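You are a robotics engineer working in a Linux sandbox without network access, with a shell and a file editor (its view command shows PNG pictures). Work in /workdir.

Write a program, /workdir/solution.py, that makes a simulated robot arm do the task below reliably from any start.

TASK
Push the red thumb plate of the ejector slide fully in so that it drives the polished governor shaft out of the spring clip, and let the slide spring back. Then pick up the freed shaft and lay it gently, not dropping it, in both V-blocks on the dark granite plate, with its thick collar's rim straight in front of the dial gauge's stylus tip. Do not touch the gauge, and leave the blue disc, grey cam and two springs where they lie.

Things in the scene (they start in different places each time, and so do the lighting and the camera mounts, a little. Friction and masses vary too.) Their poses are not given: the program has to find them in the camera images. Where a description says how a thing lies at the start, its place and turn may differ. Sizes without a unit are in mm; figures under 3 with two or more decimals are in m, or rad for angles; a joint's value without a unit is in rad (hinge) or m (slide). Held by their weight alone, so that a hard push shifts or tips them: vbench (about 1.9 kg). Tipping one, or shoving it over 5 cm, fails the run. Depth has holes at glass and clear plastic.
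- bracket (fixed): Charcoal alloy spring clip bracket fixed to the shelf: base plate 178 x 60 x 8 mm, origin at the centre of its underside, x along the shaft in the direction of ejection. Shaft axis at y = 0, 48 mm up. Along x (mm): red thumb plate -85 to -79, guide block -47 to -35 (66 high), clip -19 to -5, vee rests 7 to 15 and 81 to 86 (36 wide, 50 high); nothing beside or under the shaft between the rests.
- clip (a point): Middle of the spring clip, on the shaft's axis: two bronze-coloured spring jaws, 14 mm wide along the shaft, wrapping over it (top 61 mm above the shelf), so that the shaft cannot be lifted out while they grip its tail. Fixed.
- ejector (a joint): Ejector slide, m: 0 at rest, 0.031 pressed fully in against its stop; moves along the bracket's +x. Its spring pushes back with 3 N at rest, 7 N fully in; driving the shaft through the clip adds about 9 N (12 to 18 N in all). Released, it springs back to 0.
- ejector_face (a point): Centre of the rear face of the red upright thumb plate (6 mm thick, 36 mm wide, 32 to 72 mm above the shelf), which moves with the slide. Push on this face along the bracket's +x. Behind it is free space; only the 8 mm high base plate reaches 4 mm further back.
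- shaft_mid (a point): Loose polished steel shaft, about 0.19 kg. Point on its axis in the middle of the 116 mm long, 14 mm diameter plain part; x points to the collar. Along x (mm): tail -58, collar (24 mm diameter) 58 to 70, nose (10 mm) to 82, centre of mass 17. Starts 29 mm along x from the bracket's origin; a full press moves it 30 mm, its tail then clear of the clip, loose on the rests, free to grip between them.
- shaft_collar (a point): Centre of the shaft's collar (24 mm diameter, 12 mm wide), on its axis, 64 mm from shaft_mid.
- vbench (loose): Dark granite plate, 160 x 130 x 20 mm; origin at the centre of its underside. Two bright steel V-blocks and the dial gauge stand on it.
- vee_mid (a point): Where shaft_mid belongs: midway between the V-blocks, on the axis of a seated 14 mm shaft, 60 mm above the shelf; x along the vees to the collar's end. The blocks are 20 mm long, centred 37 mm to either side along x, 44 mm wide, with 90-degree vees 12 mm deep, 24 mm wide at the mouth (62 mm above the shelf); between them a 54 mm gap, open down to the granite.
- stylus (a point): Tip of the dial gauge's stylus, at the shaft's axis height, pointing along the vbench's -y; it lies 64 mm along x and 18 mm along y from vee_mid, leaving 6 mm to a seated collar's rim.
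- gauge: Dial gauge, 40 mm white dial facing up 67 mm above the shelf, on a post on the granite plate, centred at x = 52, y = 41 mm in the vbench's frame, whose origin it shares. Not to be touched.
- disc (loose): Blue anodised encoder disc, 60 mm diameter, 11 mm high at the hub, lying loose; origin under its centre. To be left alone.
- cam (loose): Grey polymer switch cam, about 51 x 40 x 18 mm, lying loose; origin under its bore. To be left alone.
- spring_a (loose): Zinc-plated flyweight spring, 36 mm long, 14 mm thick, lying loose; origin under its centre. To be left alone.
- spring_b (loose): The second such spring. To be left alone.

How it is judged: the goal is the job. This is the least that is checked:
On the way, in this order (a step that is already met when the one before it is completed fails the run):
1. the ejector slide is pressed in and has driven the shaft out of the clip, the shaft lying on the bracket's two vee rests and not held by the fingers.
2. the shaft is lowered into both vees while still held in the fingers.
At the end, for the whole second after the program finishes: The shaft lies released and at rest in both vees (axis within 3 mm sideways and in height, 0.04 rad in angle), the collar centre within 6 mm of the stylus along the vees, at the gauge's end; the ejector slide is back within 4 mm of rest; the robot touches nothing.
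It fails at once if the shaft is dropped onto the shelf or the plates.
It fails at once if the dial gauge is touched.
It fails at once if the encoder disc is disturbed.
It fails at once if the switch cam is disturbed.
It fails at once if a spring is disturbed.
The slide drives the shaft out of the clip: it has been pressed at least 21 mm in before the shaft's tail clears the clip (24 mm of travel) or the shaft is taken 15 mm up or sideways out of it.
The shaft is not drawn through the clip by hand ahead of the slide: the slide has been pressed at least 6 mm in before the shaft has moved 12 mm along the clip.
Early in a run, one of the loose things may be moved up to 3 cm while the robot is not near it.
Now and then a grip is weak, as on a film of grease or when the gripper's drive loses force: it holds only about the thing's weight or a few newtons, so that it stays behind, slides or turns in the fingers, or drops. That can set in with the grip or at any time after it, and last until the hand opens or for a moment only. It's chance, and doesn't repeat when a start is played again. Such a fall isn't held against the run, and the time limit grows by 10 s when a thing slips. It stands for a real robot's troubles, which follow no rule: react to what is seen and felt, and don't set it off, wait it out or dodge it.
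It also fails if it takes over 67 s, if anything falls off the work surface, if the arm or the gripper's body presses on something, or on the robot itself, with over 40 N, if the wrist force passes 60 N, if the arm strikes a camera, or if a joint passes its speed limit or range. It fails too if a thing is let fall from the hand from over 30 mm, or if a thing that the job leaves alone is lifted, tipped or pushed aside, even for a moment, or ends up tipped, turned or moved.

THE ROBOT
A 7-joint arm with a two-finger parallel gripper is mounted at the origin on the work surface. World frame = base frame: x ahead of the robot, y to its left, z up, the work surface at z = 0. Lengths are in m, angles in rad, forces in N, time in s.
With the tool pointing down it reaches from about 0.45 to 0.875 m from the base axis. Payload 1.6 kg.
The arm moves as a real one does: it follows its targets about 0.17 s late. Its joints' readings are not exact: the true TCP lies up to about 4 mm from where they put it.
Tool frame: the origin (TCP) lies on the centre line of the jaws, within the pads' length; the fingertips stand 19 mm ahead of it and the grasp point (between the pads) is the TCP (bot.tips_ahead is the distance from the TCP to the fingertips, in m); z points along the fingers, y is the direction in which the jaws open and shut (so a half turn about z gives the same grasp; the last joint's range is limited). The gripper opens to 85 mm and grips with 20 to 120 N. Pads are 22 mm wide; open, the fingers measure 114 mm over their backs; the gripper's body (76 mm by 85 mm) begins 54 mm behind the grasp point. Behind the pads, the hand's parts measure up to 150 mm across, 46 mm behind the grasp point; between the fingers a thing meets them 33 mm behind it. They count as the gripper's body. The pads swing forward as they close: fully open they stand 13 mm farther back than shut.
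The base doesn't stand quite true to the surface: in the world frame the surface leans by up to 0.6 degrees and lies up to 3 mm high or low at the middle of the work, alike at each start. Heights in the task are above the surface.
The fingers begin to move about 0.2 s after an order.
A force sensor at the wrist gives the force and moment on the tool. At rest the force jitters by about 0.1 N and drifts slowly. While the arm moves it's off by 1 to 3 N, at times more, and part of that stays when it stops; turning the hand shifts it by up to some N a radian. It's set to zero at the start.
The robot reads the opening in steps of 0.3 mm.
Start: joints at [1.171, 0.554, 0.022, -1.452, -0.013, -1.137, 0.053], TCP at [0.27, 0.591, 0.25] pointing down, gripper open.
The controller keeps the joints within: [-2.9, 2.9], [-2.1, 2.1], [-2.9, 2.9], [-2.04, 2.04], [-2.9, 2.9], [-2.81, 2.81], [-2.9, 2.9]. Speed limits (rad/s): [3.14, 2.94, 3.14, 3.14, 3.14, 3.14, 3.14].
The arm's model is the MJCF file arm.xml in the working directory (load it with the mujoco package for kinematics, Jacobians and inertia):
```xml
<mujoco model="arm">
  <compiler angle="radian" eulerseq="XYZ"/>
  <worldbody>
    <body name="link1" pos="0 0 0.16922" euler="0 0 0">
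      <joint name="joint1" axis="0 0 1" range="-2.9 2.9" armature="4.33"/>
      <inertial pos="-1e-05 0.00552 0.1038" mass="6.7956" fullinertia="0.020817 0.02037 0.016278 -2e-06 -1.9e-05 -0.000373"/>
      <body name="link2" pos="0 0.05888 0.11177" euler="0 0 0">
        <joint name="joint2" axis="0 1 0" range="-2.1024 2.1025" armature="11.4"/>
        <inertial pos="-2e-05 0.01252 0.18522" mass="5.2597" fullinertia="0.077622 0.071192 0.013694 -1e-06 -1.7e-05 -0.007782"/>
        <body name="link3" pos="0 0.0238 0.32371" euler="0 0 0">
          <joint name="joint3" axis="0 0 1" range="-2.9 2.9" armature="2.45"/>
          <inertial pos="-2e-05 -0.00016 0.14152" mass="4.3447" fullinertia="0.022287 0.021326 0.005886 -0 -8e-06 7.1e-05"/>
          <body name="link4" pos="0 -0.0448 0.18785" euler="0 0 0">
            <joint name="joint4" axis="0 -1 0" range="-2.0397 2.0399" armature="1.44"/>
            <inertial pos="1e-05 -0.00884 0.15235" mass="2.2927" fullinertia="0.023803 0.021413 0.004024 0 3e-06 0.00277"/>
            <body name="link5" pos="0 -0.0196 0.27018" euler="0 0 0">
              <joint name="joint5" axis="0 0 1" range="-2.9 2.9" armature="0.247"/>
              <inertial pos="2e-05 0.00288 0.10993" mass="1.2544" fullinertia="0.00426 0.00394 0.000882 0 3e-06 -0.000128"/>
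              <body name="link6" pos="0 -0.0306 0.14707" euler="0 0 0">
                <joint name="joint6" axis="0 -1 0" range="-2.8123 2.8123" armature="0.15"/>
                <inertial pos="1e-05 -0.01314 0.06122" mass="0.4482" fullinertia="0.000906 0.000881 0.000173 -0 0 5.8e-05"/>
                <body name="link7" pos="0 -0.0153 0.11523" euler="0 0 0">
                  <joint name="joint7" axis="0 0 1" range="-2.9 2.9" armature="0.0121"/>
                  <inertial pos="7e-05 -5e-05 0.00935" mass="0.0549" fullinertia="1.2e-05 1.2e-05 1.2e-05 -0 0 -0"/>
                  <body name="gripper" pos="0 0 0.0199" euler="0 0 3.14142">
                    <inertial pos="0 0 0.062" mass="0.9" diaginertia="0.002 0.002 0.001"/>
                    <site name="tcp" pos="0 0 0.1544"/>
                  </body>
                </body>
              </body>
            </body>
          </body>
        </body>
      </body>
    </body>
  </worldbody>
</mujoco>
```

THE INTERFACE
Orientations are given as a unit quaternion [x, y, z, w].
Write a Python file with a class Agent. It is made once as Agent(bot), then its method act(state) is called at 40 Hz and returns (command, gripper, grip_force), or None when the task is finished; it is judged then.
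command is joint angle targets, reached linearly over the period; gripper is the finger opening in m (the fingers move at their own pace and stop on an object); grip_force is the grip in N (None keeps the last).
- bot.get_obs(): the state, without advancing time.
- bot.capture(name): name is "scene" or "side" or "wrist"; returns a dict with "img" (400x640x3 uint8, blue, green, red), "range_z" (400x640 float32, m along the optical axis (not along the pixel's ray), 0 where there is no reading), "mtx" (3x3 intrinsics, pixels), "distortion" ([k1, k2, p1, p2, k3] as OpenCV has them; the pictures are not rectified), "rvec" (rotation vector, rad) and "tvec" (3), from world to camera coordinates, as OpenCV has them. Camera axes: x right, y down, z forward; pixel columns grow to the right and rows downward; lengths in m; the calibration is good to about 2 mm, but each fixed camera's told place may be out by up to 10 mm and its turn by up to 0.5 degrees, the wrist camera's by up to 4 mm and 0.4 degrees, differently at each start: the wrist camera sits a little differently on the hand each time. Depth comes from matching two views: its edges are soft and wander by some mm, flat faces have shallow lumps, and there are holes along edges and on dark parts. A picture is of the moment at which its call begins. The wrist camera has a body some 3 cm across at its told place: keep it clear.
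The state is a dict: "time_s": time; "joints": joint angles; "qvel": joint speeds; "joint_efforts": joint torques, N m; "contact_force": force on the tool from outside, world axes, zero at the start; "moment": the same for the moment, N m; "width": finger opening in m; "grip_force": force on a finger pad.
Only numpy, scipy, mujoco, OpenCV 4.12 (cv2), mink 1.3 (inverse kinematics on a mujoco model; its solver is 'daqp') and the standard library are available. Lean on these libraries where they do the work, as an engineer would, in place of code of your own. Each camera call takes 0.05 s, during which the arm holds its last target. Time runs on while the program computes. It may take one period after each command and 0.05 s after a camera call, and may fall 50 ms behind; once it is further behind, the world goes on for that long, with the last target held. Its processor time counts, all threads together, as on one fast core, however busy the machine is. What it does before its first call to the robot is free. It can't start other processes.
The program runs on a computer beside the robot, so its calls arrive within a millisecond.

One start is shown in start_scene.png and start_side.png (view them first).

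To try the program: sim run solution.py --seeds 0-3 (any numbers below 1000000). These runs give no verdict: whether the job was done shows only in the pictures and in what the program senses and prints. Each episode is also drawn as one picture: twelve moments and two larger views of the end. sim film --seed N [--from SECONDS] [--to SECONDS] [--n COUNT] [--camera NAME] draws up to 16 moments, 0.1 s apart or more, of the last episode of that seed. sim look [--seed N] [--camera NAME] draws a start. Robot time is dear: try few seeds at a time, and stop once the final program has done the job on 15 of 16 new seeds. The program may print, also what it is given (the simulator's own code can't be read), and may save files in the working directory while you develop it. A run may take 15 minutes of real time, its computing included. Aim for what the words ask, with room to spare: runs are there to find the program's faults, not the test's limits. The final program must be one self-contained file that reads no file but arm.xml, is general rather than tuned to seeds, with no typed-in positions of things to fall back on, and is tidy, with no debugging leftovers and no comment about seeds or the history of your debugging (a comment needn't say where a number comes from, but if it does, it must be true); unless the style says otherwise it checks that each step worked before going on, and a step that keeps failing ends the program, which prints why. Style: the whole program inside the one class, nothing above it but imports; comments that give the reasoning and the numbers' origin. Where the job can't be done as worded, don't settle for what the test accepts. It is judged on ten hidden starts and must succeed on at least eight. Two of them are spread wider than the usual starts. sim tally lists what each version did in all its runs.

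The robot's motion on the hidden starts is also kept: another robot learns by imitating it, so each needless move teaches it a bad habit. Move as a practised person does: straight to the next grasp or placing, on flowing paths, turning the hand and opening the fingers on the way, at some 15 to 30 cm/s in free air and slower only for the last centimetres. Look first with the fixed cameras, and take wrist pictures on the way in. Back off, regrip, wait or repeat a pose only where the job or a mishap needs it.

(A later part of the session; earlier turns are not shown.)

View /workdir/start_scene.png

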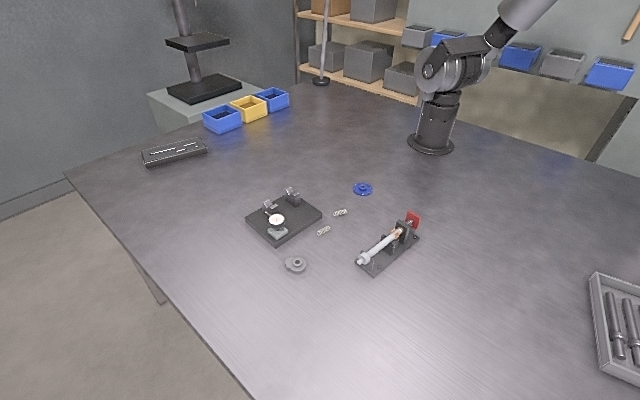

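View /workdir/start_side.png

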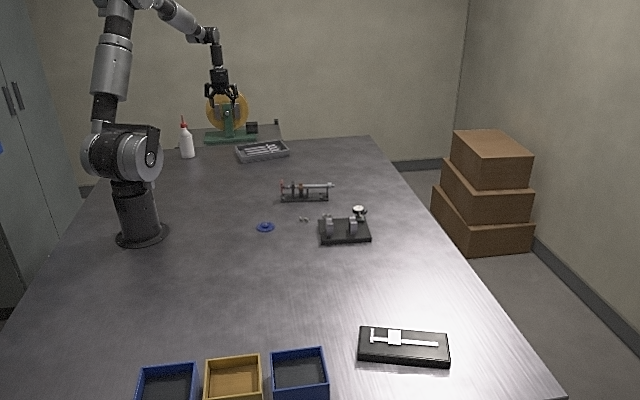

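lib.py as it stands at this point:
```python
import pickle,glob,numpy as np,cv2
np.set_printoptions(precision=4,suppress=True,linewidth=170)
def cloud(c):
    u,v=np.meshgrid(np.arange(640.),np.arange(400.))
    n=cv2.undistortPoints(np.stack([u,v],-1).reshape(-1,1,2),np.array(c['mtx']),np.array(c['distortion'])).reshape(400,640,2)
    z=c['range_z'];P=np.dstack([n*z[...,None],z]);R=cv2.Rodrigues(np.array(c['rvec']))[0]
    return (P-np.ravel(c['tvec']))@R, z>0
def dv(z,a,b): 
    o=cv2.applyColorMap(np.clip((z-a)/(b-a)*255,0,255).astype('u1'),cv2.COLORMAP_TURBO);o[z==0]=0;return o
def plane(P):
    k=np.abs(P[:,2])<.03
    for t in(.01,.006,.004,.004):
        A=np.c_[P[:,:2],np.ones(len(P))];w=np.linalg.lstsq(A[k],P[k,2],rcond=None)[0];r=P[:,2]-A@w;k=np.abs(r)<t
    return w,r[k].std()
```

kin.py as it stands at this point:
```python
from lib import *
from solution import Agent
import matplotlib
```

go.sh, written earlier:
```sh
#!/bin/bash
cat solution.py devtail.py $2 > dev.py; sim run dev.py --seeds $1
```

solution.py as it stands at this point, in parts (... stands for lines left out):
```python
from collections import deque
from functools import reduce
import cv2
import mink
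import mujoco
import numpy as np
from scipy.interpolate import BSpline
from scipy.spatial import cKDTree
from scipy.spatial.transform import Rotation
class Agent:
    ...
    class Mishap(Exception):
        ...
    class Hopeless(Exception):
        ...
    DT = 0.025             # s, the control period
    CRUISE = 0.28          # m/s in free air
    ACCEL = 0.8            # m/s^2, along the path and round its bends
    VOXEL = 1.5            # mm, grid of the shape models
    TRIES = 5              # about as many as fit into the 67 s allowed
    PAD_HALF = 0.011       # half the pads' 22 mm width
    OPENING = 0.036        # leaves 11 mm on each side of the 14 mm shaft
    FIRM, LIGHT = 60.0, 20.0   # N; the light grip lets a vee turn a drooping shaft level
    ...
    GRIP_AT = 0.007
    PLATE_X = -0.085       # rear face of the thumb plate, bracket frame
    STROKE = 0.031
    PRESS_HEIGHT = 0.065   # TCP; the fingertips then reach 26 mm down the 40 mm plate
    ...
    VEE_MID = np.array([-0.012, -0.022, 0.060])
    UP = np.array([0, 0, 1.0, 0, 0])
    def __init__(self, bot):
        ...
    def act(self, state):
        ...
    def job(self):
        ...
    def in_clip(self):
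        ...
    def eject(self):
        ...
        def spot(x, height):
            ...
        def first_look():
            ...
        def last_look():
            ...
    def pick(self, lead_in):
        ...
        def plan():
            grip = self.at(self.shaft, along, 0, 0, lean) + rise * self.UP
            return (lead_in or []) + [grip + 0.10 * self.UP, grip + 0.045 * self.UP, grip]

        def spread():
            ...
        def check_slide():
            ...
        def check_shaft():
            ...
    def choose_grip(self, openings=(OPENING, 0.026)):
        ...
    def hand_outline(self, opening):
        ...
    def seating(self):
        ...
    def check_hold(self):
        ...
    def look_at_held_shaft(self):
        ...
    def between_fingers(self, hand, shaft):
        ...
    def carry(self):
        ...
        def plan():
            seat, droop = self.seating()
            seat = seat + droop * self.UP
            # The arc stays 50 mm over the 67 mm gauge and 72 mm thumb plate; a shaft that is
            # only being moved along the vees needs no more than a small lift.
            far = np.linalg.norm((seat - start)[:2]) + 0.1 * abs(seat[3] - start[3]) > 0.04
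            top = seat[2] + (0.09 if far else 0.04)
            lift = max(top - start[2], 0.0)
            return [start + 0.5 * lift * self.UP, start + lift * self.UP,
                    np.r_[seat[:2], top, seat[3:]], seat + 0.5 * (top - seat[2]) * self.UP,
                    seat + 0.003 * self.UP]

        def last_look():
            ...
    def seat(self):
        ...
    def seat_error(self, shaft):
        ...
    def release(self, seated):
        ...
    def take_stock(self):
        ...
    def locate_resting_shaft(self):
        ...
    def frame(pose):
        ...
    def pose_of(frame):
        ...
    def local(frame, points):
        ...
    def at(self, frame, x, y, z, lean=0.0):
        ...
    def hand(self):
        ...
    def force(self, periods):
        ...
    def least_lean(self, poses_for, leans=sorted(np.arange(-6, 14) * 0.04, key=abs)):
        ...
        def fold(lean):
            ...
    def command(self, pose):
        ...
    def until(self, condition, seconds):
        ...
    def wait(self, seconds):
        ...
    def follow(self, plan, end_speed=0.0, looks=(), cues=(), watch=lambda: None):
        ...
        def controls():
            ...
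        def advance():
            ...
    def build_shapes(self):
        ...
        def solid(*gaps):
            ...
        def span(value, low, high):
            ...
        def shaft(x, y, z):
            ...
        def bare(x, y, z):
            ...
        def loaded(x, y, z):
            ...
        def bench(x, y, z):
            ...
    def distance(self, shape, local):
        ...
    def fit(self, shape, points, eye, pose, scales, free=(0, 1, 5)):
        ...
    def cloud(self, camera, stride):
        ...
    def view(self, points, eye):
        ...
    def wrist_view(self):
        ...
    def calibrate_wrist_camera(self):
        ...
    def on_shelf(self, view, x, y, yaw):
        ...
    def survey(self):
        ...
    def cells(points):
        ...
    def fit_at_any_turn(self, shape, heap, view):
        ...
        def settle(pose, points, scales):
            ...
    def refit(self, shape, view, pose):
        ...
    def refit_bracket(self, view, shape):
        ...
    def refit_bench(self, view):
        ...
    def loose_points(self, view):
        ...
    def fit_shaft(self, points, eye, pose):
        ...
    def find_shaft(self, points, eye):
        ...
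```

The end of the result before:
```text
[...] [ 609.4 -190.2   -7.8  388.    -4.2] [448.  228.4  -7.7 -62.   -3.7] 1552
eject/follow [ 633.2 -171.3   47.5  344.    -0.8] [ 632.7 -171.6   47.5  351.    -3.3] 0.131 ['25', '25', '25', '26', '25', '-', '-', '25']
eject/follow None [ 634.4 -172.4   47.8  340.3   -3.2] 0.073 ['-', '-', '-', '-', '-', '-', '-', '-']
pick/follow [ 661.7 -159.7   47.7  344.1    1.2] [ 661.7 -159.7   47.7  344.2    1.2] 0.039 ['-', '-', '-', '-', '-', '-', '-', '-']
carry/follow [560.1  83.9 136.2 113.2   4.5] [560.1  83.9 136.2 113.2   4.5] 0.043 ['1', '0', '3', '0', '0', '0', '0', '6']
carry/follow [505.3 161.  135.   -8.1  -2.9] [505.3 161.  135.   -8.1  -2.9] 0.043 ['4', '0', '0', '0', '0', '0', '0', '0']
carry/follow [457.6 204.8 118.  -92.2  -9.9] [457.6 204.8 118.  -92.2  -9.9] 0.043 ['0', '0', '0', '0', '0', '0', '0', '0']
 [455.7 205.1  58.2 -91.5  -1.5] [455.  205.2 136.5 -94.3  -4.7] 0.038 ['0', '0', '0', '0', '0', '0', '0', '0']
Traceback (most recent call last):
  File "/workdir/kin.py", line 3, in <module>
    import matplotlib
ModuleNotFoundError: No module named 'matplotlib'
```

```bash
cd /workdir; cat > kin.py <<'E'
from lib import *
from solution import Agent
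class K(Agent):
    def follow(s,plan,end_speed=0.,looks=(),cues=(),watch=None):
        yield from Agent.follow(s,plan,end_speed,(),cues)
a=K(None);rng=np.random.default_rng(1)
def run(br,be,verbose=False,fallen=None):
    q=np.array([1.171,.554,.022,-1.452,-.013,-1.137,.053]);a.state=dict(joints=q,width=.012,grip_force=60);a.forces.append(np.zeros(3));a.arm.update(q);a.pose=a.pose_of(a.hand());a.speed=0;a.held=None
    a.bracket=a.frame([*br[:2],0,br[2],0]);a.bench=a.frame([*be[:2],0,be[2],0]);res={}
    def go(name,g):
        R=dict(t=0,err=0,rot=0,v=0,cl=1,gauge=1);sp=[]
        while True:
            p0=a.pose.copy()
            try:q=next(g)[0]
            except StopIteration as e:res[name]=R;verbose and print(name,np.array(sp[::3]));return e.value
            R['v']=max(R['v'],abs(q-a.state['joints']).max()*40);a.state['joints']=q;R['t']+=.025;H=a.hand();F=a.frame(a.pose);sp.append(int(np.linalg.norm(a.pose[:3]-p0[:3])*4e4))
            R['err']=max(R['err'],np.linalg.norm(H[:3,3]-F[:3,3])*1e3);R['rot']=max(R['rot'],np.linalg.norm(H[:3,:3]-F[:3,:3])/1.414)
            P=a.hand_outline(a.opening if a.held is None else .014)@H[:3,:3].T+H[:3,3]
            L=a.local(a.bracket,P)
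            if (name=='eject' and a.speed!=.05) or (name=='pick' and R['t']>.75) or name=='carry':R['cl']=min(R['cl'],a.distance('bare',L)[0].min(),a.distance('bench',a.local(a.bench,P))[0].min())
            if a.held is not None:
                S=H@a.held;C=np.array([[x,r*np.cos(t),r*np.sin(t)] for x,r in((58,12),(70,12),(82,5),(-58,7)) for t in np.arange(12)*.5236])/1e3@S[:3,:3].T+S[:3,3]
                R['gauge']=min(R['gauge'],a.distance('bench',a.local(a.bench,C))[0].min())
            if verbose==2 and len(sp)%2==0 and name!='carry' and a.pose[2]<.14:print('   ',(a.local(a.bracket,a.pose[:3])*1e3).round())
    lead=go('eject',a.eject())
    if fallen is not None:
        a.shaft=a.frame([*fallen[:2],.0095,fallen[2],-.043]);lead=None;go('x',a.follow(lambda:[np.r_[.6,fallen[1],.2,0,0]]))
    go('pick',a.pick(lead));go('carry',a.carry());return res
if __name__=='__main__':
  run((.57,.125,-.39),(.6,-.23,.2),2)
  for i in range(24):
    s=rng.choice([-1,1]);br=(rng.uniform(.42,.7),s*rng.uniform(.1,.33),rng.uniform(-.8,.8));be=(rng.uniform(.42,.7),-s*rng.uniform(.1,.33),rng.uniform(-.8,.8))
    fl=None if i<16 else (rng.uniform(.47,.7),(br[1]+be[1])/2,rng.choice([-1,1])*rng.uniform(1.3,3.14))
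    r=run(br,be,fallen=fl);print(np.array(br+be).round(2),fl and np.round(fl,2),' | '.join('%.1fs e%.1f r%.3f v%.1f c%.0f'%(R['t'],R['err'],R['rot'],R['v'],R['cl']*1e3) for k,R in r.items() if k!='x'),'g%.1f'%(r['carry']['gauge']*1e3))
E
python3 kin.py
```

```text
    [-117.    0.  133.]
    [-118.    0.  122.]
    [-119.    0.  111.]
    [-119.    0.  101.]
    [-119.    0.   92.]
    [-118.    0.   84.]
    [-116.    0.   77.]
    [-114.    0.   72.]
    [-111.    0.   68.]
    [-107.    0.   66.]
    [-104.    0.   65.]
    [-102.   -0.   65.]
    [-99.   0.  65.]
    [-97.  -0.  65.]
    [-94.   0.  65.]
    [-92.   0.  65.]
    [-89.   0.  65.]
    [-87.   0.  65.]
    [-84.   0.  65.]
    [-82.   0.  65.]
    [-80.  -0.  65.]
    [-78.  -0.  65.]
    [-77.   0.  65.]
    [-76.  -0.  65.]
    [-75.  -0.  65.]
    [-74.  -0.  65.]
    [-73.  -0.  65.]
    [-72.  -0.  65.]
    [-71.  -0.  65.]
    [-70.  -0.  65.]
    [-69.  -0.  65.]
    [-68.  -0.  65.]
    [-67.  -0.  65.]
    [-66.  -0.  65.]
    [-65.  -0.  65.]
    [-64.  -0.  65.]
    [-63.  -0.  65.]
    [-62.  -0.  65.]
    [-61.  -0.  65.]
    [-60.  -0.  65.]
    [-59.  -0.  65.]
    [-58.  -0.  65.]
    [-57.  -0.  65.]
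    [-56.  -0.  65.]
    [-55.   0.  65.]
    [-54.   0.  65.]
    [-53.   0.  65.]
    [-52.   0.  65.]
    [-51.   0.  65.]
    [-50.   0.  65.]
    [-49.   0.  65.]
    [-48.   0.  65.]
    [-47.   0.  65.]
    [-46.   0.  65.]
eject [ 17  71 124 177 231 248 247 247 247 246 246 245 245 244 244 243 243 242 242 241 241 240 240 240 240 240 238 214 192 172 159 198 222 193 164 135 106  79  51  50  49  49
  50  50  41  32  25  20  20  20  20  20  20  20  20  20  20  20  20  20  20  20  20  20  20  20  20]
    [-47.   0.  65.]
    [-51.   0.  65.]
    [-56.   0.  66.]
    [-63.   1.  67.]
    [-73.   1.  68.]
    [-83.   1.  70.]
    [-91.   1.  73.]
    [-99.   0.  77.]
    [-104.    0.   81.]
    [-108.    0.   86.]
    [-110.    0.   92.]
    [-111.    0.   99.]
    [-109.    0.  106.]
    [-106.    0.  112.]
    [-100.    1.  118.]
    [-91.   2. 124.]
    [-80.   3. 129.]
    [-67.   4. 133.]
    [-53.   5. 135.]
    [-40.   5. 137.]
    [-26.   6. 139.]
    [-12.   6. 139.]
    [  1.   5. 139.]
    [ 13.   5. 138.]
    [ 25.   4. 136.]
    [ 35.   3. 133.]
    [ 43.   3. 130.]
    [ 50.   2. 125.]
    [ 56.   1. 118.]
    [ 60.   1. 110.]
    [ 63.   0. 100.]
    [65.  0. 91.]
    [65.  0. 82.]
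    [66.  0. 75.]
    [66.  0. 68.]
    [66.  0. 62.]
    [66.  0. 58.]
    [66.  0. 54.]
    [66.  0. 51.]
    [66.  0. 50.]
    [66.  0. 49.]
    [66.  0. 48.]
pick [ 19  79 139 199 185 156 127 135 140 148 197 256 276 275 275 260 232 203 175 171 214 183 154 125  97  68  41  16   3]
carry [ 19  79 139 199 217 187 184 228 269 268 268 268 268 268 268 268 268 268 268 268 268 251 223 196 171 178 159 130 102  73  46  20   0]
[ 0.69 -0.13  0.72  0.51  0.2   0.52] None 6.4s e0.0 r0.000 v0.8 c5 | 2.1s e0.0 r0.000 v0.6 c4 | 2.3s e0.0 r0.000 v0.5 c4 g7.0
[ 0.53  0.23 -0.76  0.63 -0.22 -0.27] None 4.8s e0.0 r0.000 v0.9 c5 | 2.1s e0.0 r0.000 v0.5 c4 | 2.6s e0.0 r0.000 v0.7 c4 g7.0
[ 0.5  -0.2  -0.59  0.53  0.15 -0.38] None 6.2s e0.0 r0.000 v0.9 c7 | 2.2s e0.0 r0.000 v0.5 c4 | 2.4s e0.0 r0.000 v0.5 c4 g7.0
[ 0.63  0.16 -0.02  0.69 -0.32  0.36] None 5.0s e0.0 r0.000 v0.9 c5 | 2.1s e0.0 r0.000 v0.8 c4 | 2.9s e0.0 r0.000 v0.6 c4 g7.0
[ 0.5  -0.14  0.75  0.56  0.13  0.2 ] None 6.4s e0.0 r0.000 v0.8 c5 | 2.2s e0.0 r0.000 v0.6 c4 | 1.9s e0.0 r0.000 v1.1 c4 g7.0
[ 0.64  0.24  0.67  0.43 -0.22 -0.07] None 4.9s e0.0 r0.000 v0.9 c5 | 2.1s e0.0 r0.000 v1.2 c3 | 3.3s e0.0 r0.000 v0.4 c3 g7.0
[ 0.6  -0.3   0.15  0.49  0.29  0.02] None 6.8s e0.0 r0.000 v0.9 c5 | 2.1s e0.0 r0.000 v0.7 c4 | 3.2s e0.0 r0.000 v0.5 c4 g7.0
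[ 0.56 -0.27 -0.56  0.65  0.26  0.46] None 6.5s e0.0 r0.000 v0.9 c5 | 2.1s e0.0 r0.000 v0.8 c4 | 3.1s e0.0 r0.000 v0.4 c4 g7.0
[ 0.64  0.14 -0.67  0.66 -0.3   0.6 ] None 5.1s e0.0 r0.000 v0.9 c5 | 2.1s e0.0 r0.000 v0.5 c4 | 2.8s e0.0 r0.000 v1.1 c4 g7.0
[ 0.55 -0.16 -0.79  0.6   0.27  0.54] None 6.0s e0.0 r0.000 v0.9 c6 | 2.1s e0.0 r0.000 v0.5 c4 | 2.9s e0.0 r0.000 v0.4 c4 g7.0
[ 0.48  0.25  0.49  0.69 -0.13 -0.03] None 4.6s e0.0 r0.000 v0.9 c7 | 2.2s e0.0 r0.000 v0.5 c4 | 2.7s e0.0 r0.000 v0.4 c4 g7.0
[ 0.67 -0.2   0.14  0.43  0.25  0.67] None 6.5s e0.0 r0.000 v0.9 c5 | 2.1s e0.0 r0.000 v1.2 c3 | 3.0s e0.0 r0.000 v0.5 c3 g7.0
[ 0.67  0.25 -0.41  0.64 -0.15  0.53] None 4.8s e0.0 r0.000 v0.9 c5 | 2.1s e0.0 r0.000 v0.7 c4 | 2.6s e0.0 r0.000 v1.0 c4 g7.0
[ 0.44  0.29 -0.54  0.53 -0.17  0.31] None 4.4s e0.0 r0.000 v0.9 c7 | 2.2s e0.0 r0.000 v0.6 c4 | 2.8s e0.0 r0.000 v1.0 c4 g7.0
[ 0.53  0.1  -0.38  0.54 -0.12  0.21] None 5.1s e0.0 r0.000 v0.9 c7 | 2.2s e0.0 r0.000 v0.5 c4 | 2.0s e0.0 r0.000 v1.1 c4 g7.0
[ 0.53 -0.27  0.25  0.54  0.3   0.21] None 6.7s e0.0 r0.000 v0.9 c5 | 2.1s e0.0 r0.000 v0.6 c4 | 3.0s e0.0 r0.000 v0.5 c4 g7.0
[ 0.52 -0.23 -0.49  0.7   0.16 -0.39] [ 0.49 -0.03  1.77] 6.3s e0.0 r0.000 v0.9 c6 | 2.0s e0.1 r0.000 v1.9 c92 | 2.8s e0.2 r0.000 v2.2 c-0 g7.0
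[ 0.62  0.13 -0.2   0.54 -0.25 -0.07] [ 0.6  -0.06  2.85] 5.1s e0.0 r0.000 v0.9 c5 | 2.6s e0.0 r0.000 v1.6 c58 | 3.1s e0.0 r0.000 v1.3 c8 g7.0
[ 0.52  0.2  -0.21  0.45 -0.15 -0.35] [0.54 0.03 1.88] 4.7s e0.0 r0.000 v0.9 c6 | 2.1s e0.0 r0.000 v1.3 c82 | 2.8s e0.0 r0.000 v0.8 c12 g7.0
[ 0.69  0.28  0.47  0.63 -0.24  0.67] [0.63 0.02 2.22] 4.9s e0.0 r0.000 v0.9 c5 | 2.2s e0.0 r0.000 v1.6 c137 | 2.6s e0.0 r0.000 v0.8 c8 g7.0
[ 0.56  0.15 -0.59  0.56 -0.28 -0.33] [ 0.65 -0.07 -2.27] 4.9s e0.0 r0.000 v0.9 c5 | 2.3s e0.0 r0.000 v1.5 c102 | 2.7s e0.0 r0.000 v1.6 c8 g7.0
[ 0.69  0.19 -0.33  0.66 -0.13  0.37] [ 0.51  0.03 -2.02] 5.0s e0.0 r0.000 v0.9 c5 | 2.1s e0.0 r0.000 v1.6 c91 | 2.9s e0.1 r0.000 v1.7 c8 g7.0
[ 0.66  0.19  0.76  0.6  -0.26  0.03] [ 0.54 -0.03 -2.03] 5.1s e0.0 r0.000 v0.9 c5 | 2.1s e0.0 r0.000 v1.5 c119 | 2.7s e0.0 r0.000 v1.6 c8 g7.0
[ 0.48  0.33  0.41  0.52 -0.25 -0.19] [0.56 0.04 2.23] 4.3s e0.0 r0.000 v0.9 c6 | 2.2s e0.0 r0.000 v1.5 c181 | 3.0s e0.0 r0.000 v1.0 c8 g7.0
```

```bash
cd /workdir; python3 - <<'E'
s=open('solution.py').read()
def rep(a,b):
    global s
    assert s.count(a)==1,a;s=s.replace(a,b)
rep('''            return (lead_in or []) + [grip + 0.10 * self.UP, grip + 0.045 * self.UP, grip]
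''','''            first = lead_in or [grip + 0.14 * self.UP]
            return first + [grip + 0.10 * self.UP, grip + 0.045 * self.UP, grip]
''')
rep('''            # The arc stays 50 mm over the 67 mm gauge and 72 mm thumb plate; a shaft that is
''','''            # The arc keeps well over the 67 mm gauge and 72 mm thumb plate; a shaft that is
''')
rep('''            return [start + 0.5 * lift * self.UP, start + lift * self.UP,
                    np.r_[seat[:2], top, seat[3:]], seat + 0.5 * (top - seat[2]) * self.UP,
                    seat + 0.003 * self.UP]
''','''            # From down on the shelf the shaft must rise past the fixtures before it swings.
            rising = (0.5, 0.9, 1.1) if start[2] < 0.04 else (0.5, 1.0)
            return [start + share * lift * self.UP for share in rising] + [
                np.r_[seat[:2], top, seat[3:]], seat + 0.5 * (top - seat[2]) * self.UP,
                seat + 0.003 * self.UP]
''')
open('solution.py','w').write(s)
E
./go.sh 2-7
```

```text
seed 2: ran (11.61 s, 0.11 s of it while the program computed)
  peaks (forces smoothed over 0.04 s; joint_speed as a share of its limit): {'wrist_N': 19.04, 'joint_speed': 0.15}
  printed:
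    Done: the collar is -1.1 mm from the stylus along the vees, the axis -0.2 mm sideways and -0.2 mm high.
    log 14971622834 t 10.3
seed 3: ran (13.3 s, 0.12 s of it while the program computed)
  peaks (forces smoothed over 0.04 s; joint_speed as a share of its limit): {'wrist_N': 19.78, 'joint_speed': 0.24}
  printed:
    Done: the collar is +0.1 mm from the stylus along the vees, the axis +0.3 mm sideways and -0.4 mm high.
    log 14971663228 t 11.9
seed 4: ran (12.45 s, 0.07 s of it while the program computed)
  peaks (forces smoothed over 0.04 s; joint_speed as a share of its limit): {'wrist_N': 23.74, 'joint_speed': 0.23}
  printed:
    Done: the collar is -0.4 mm from the stylus along the vees, the axis +0.4 mm sideways and -0.1 mm high.
    log 14971663156 t 11.1
seed 5: ran (14.05 s, 0.1 s of it while the program computed)
  peaks (forces smoothed over 0.04 s; joint_speed as a share of its limit): {'wrist_N': 15.61, 'joint_speed': 0.24}
  printed:
    Done: the collar is -0.0 mm from the stylus along the vees, the axis +1.5 mm sideways and -0.3 mm high.
    log 14971647820 t 12.7
seed 6: ran (11.87 s, 0.12 s of it while the program computed)
  peaks (forces smoothed over 0.04 s; joint_speed as a share of its limit): {'wrist_N': 26.7, 'joint_speed': 0.23}
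  printed:
    Done: the collar is -0.5 mm from the stylus along the vees, the axis +0.3 mm sideways and +0.0 mm high.
    log 15003747763 t 10.5
seed 7: ran (12.97 s, 0.1 s of it while the program computed)
  peaks (forces smoothed over 0.04 s; joint_speed as a share of its limit): {'wrist_N': 19.51, 'joint_speed': 0.17}
  printed:
    Done: the collar is +0.5 mm from the stylus along the vees, the axis +0.8 mm sideways and +0.0 mm high.
    log 15004062967 t 11.6
seed 2 drawn, picture: /workdir/pics/film_18_2.png
seed 3 drawn, picture: /workdir/pics/film_18_3.png
seed 4 drawn, picture: /workdir/pics/film_18_4.png
seed 5 drawn, picture: /workdir/pics/film_18_5.png
seed 6 drawn, picture: /workdir/pics/film_18_6.png
seed 7 drawn, picture: /workdir/pics/film_18_7.png
6 run
```

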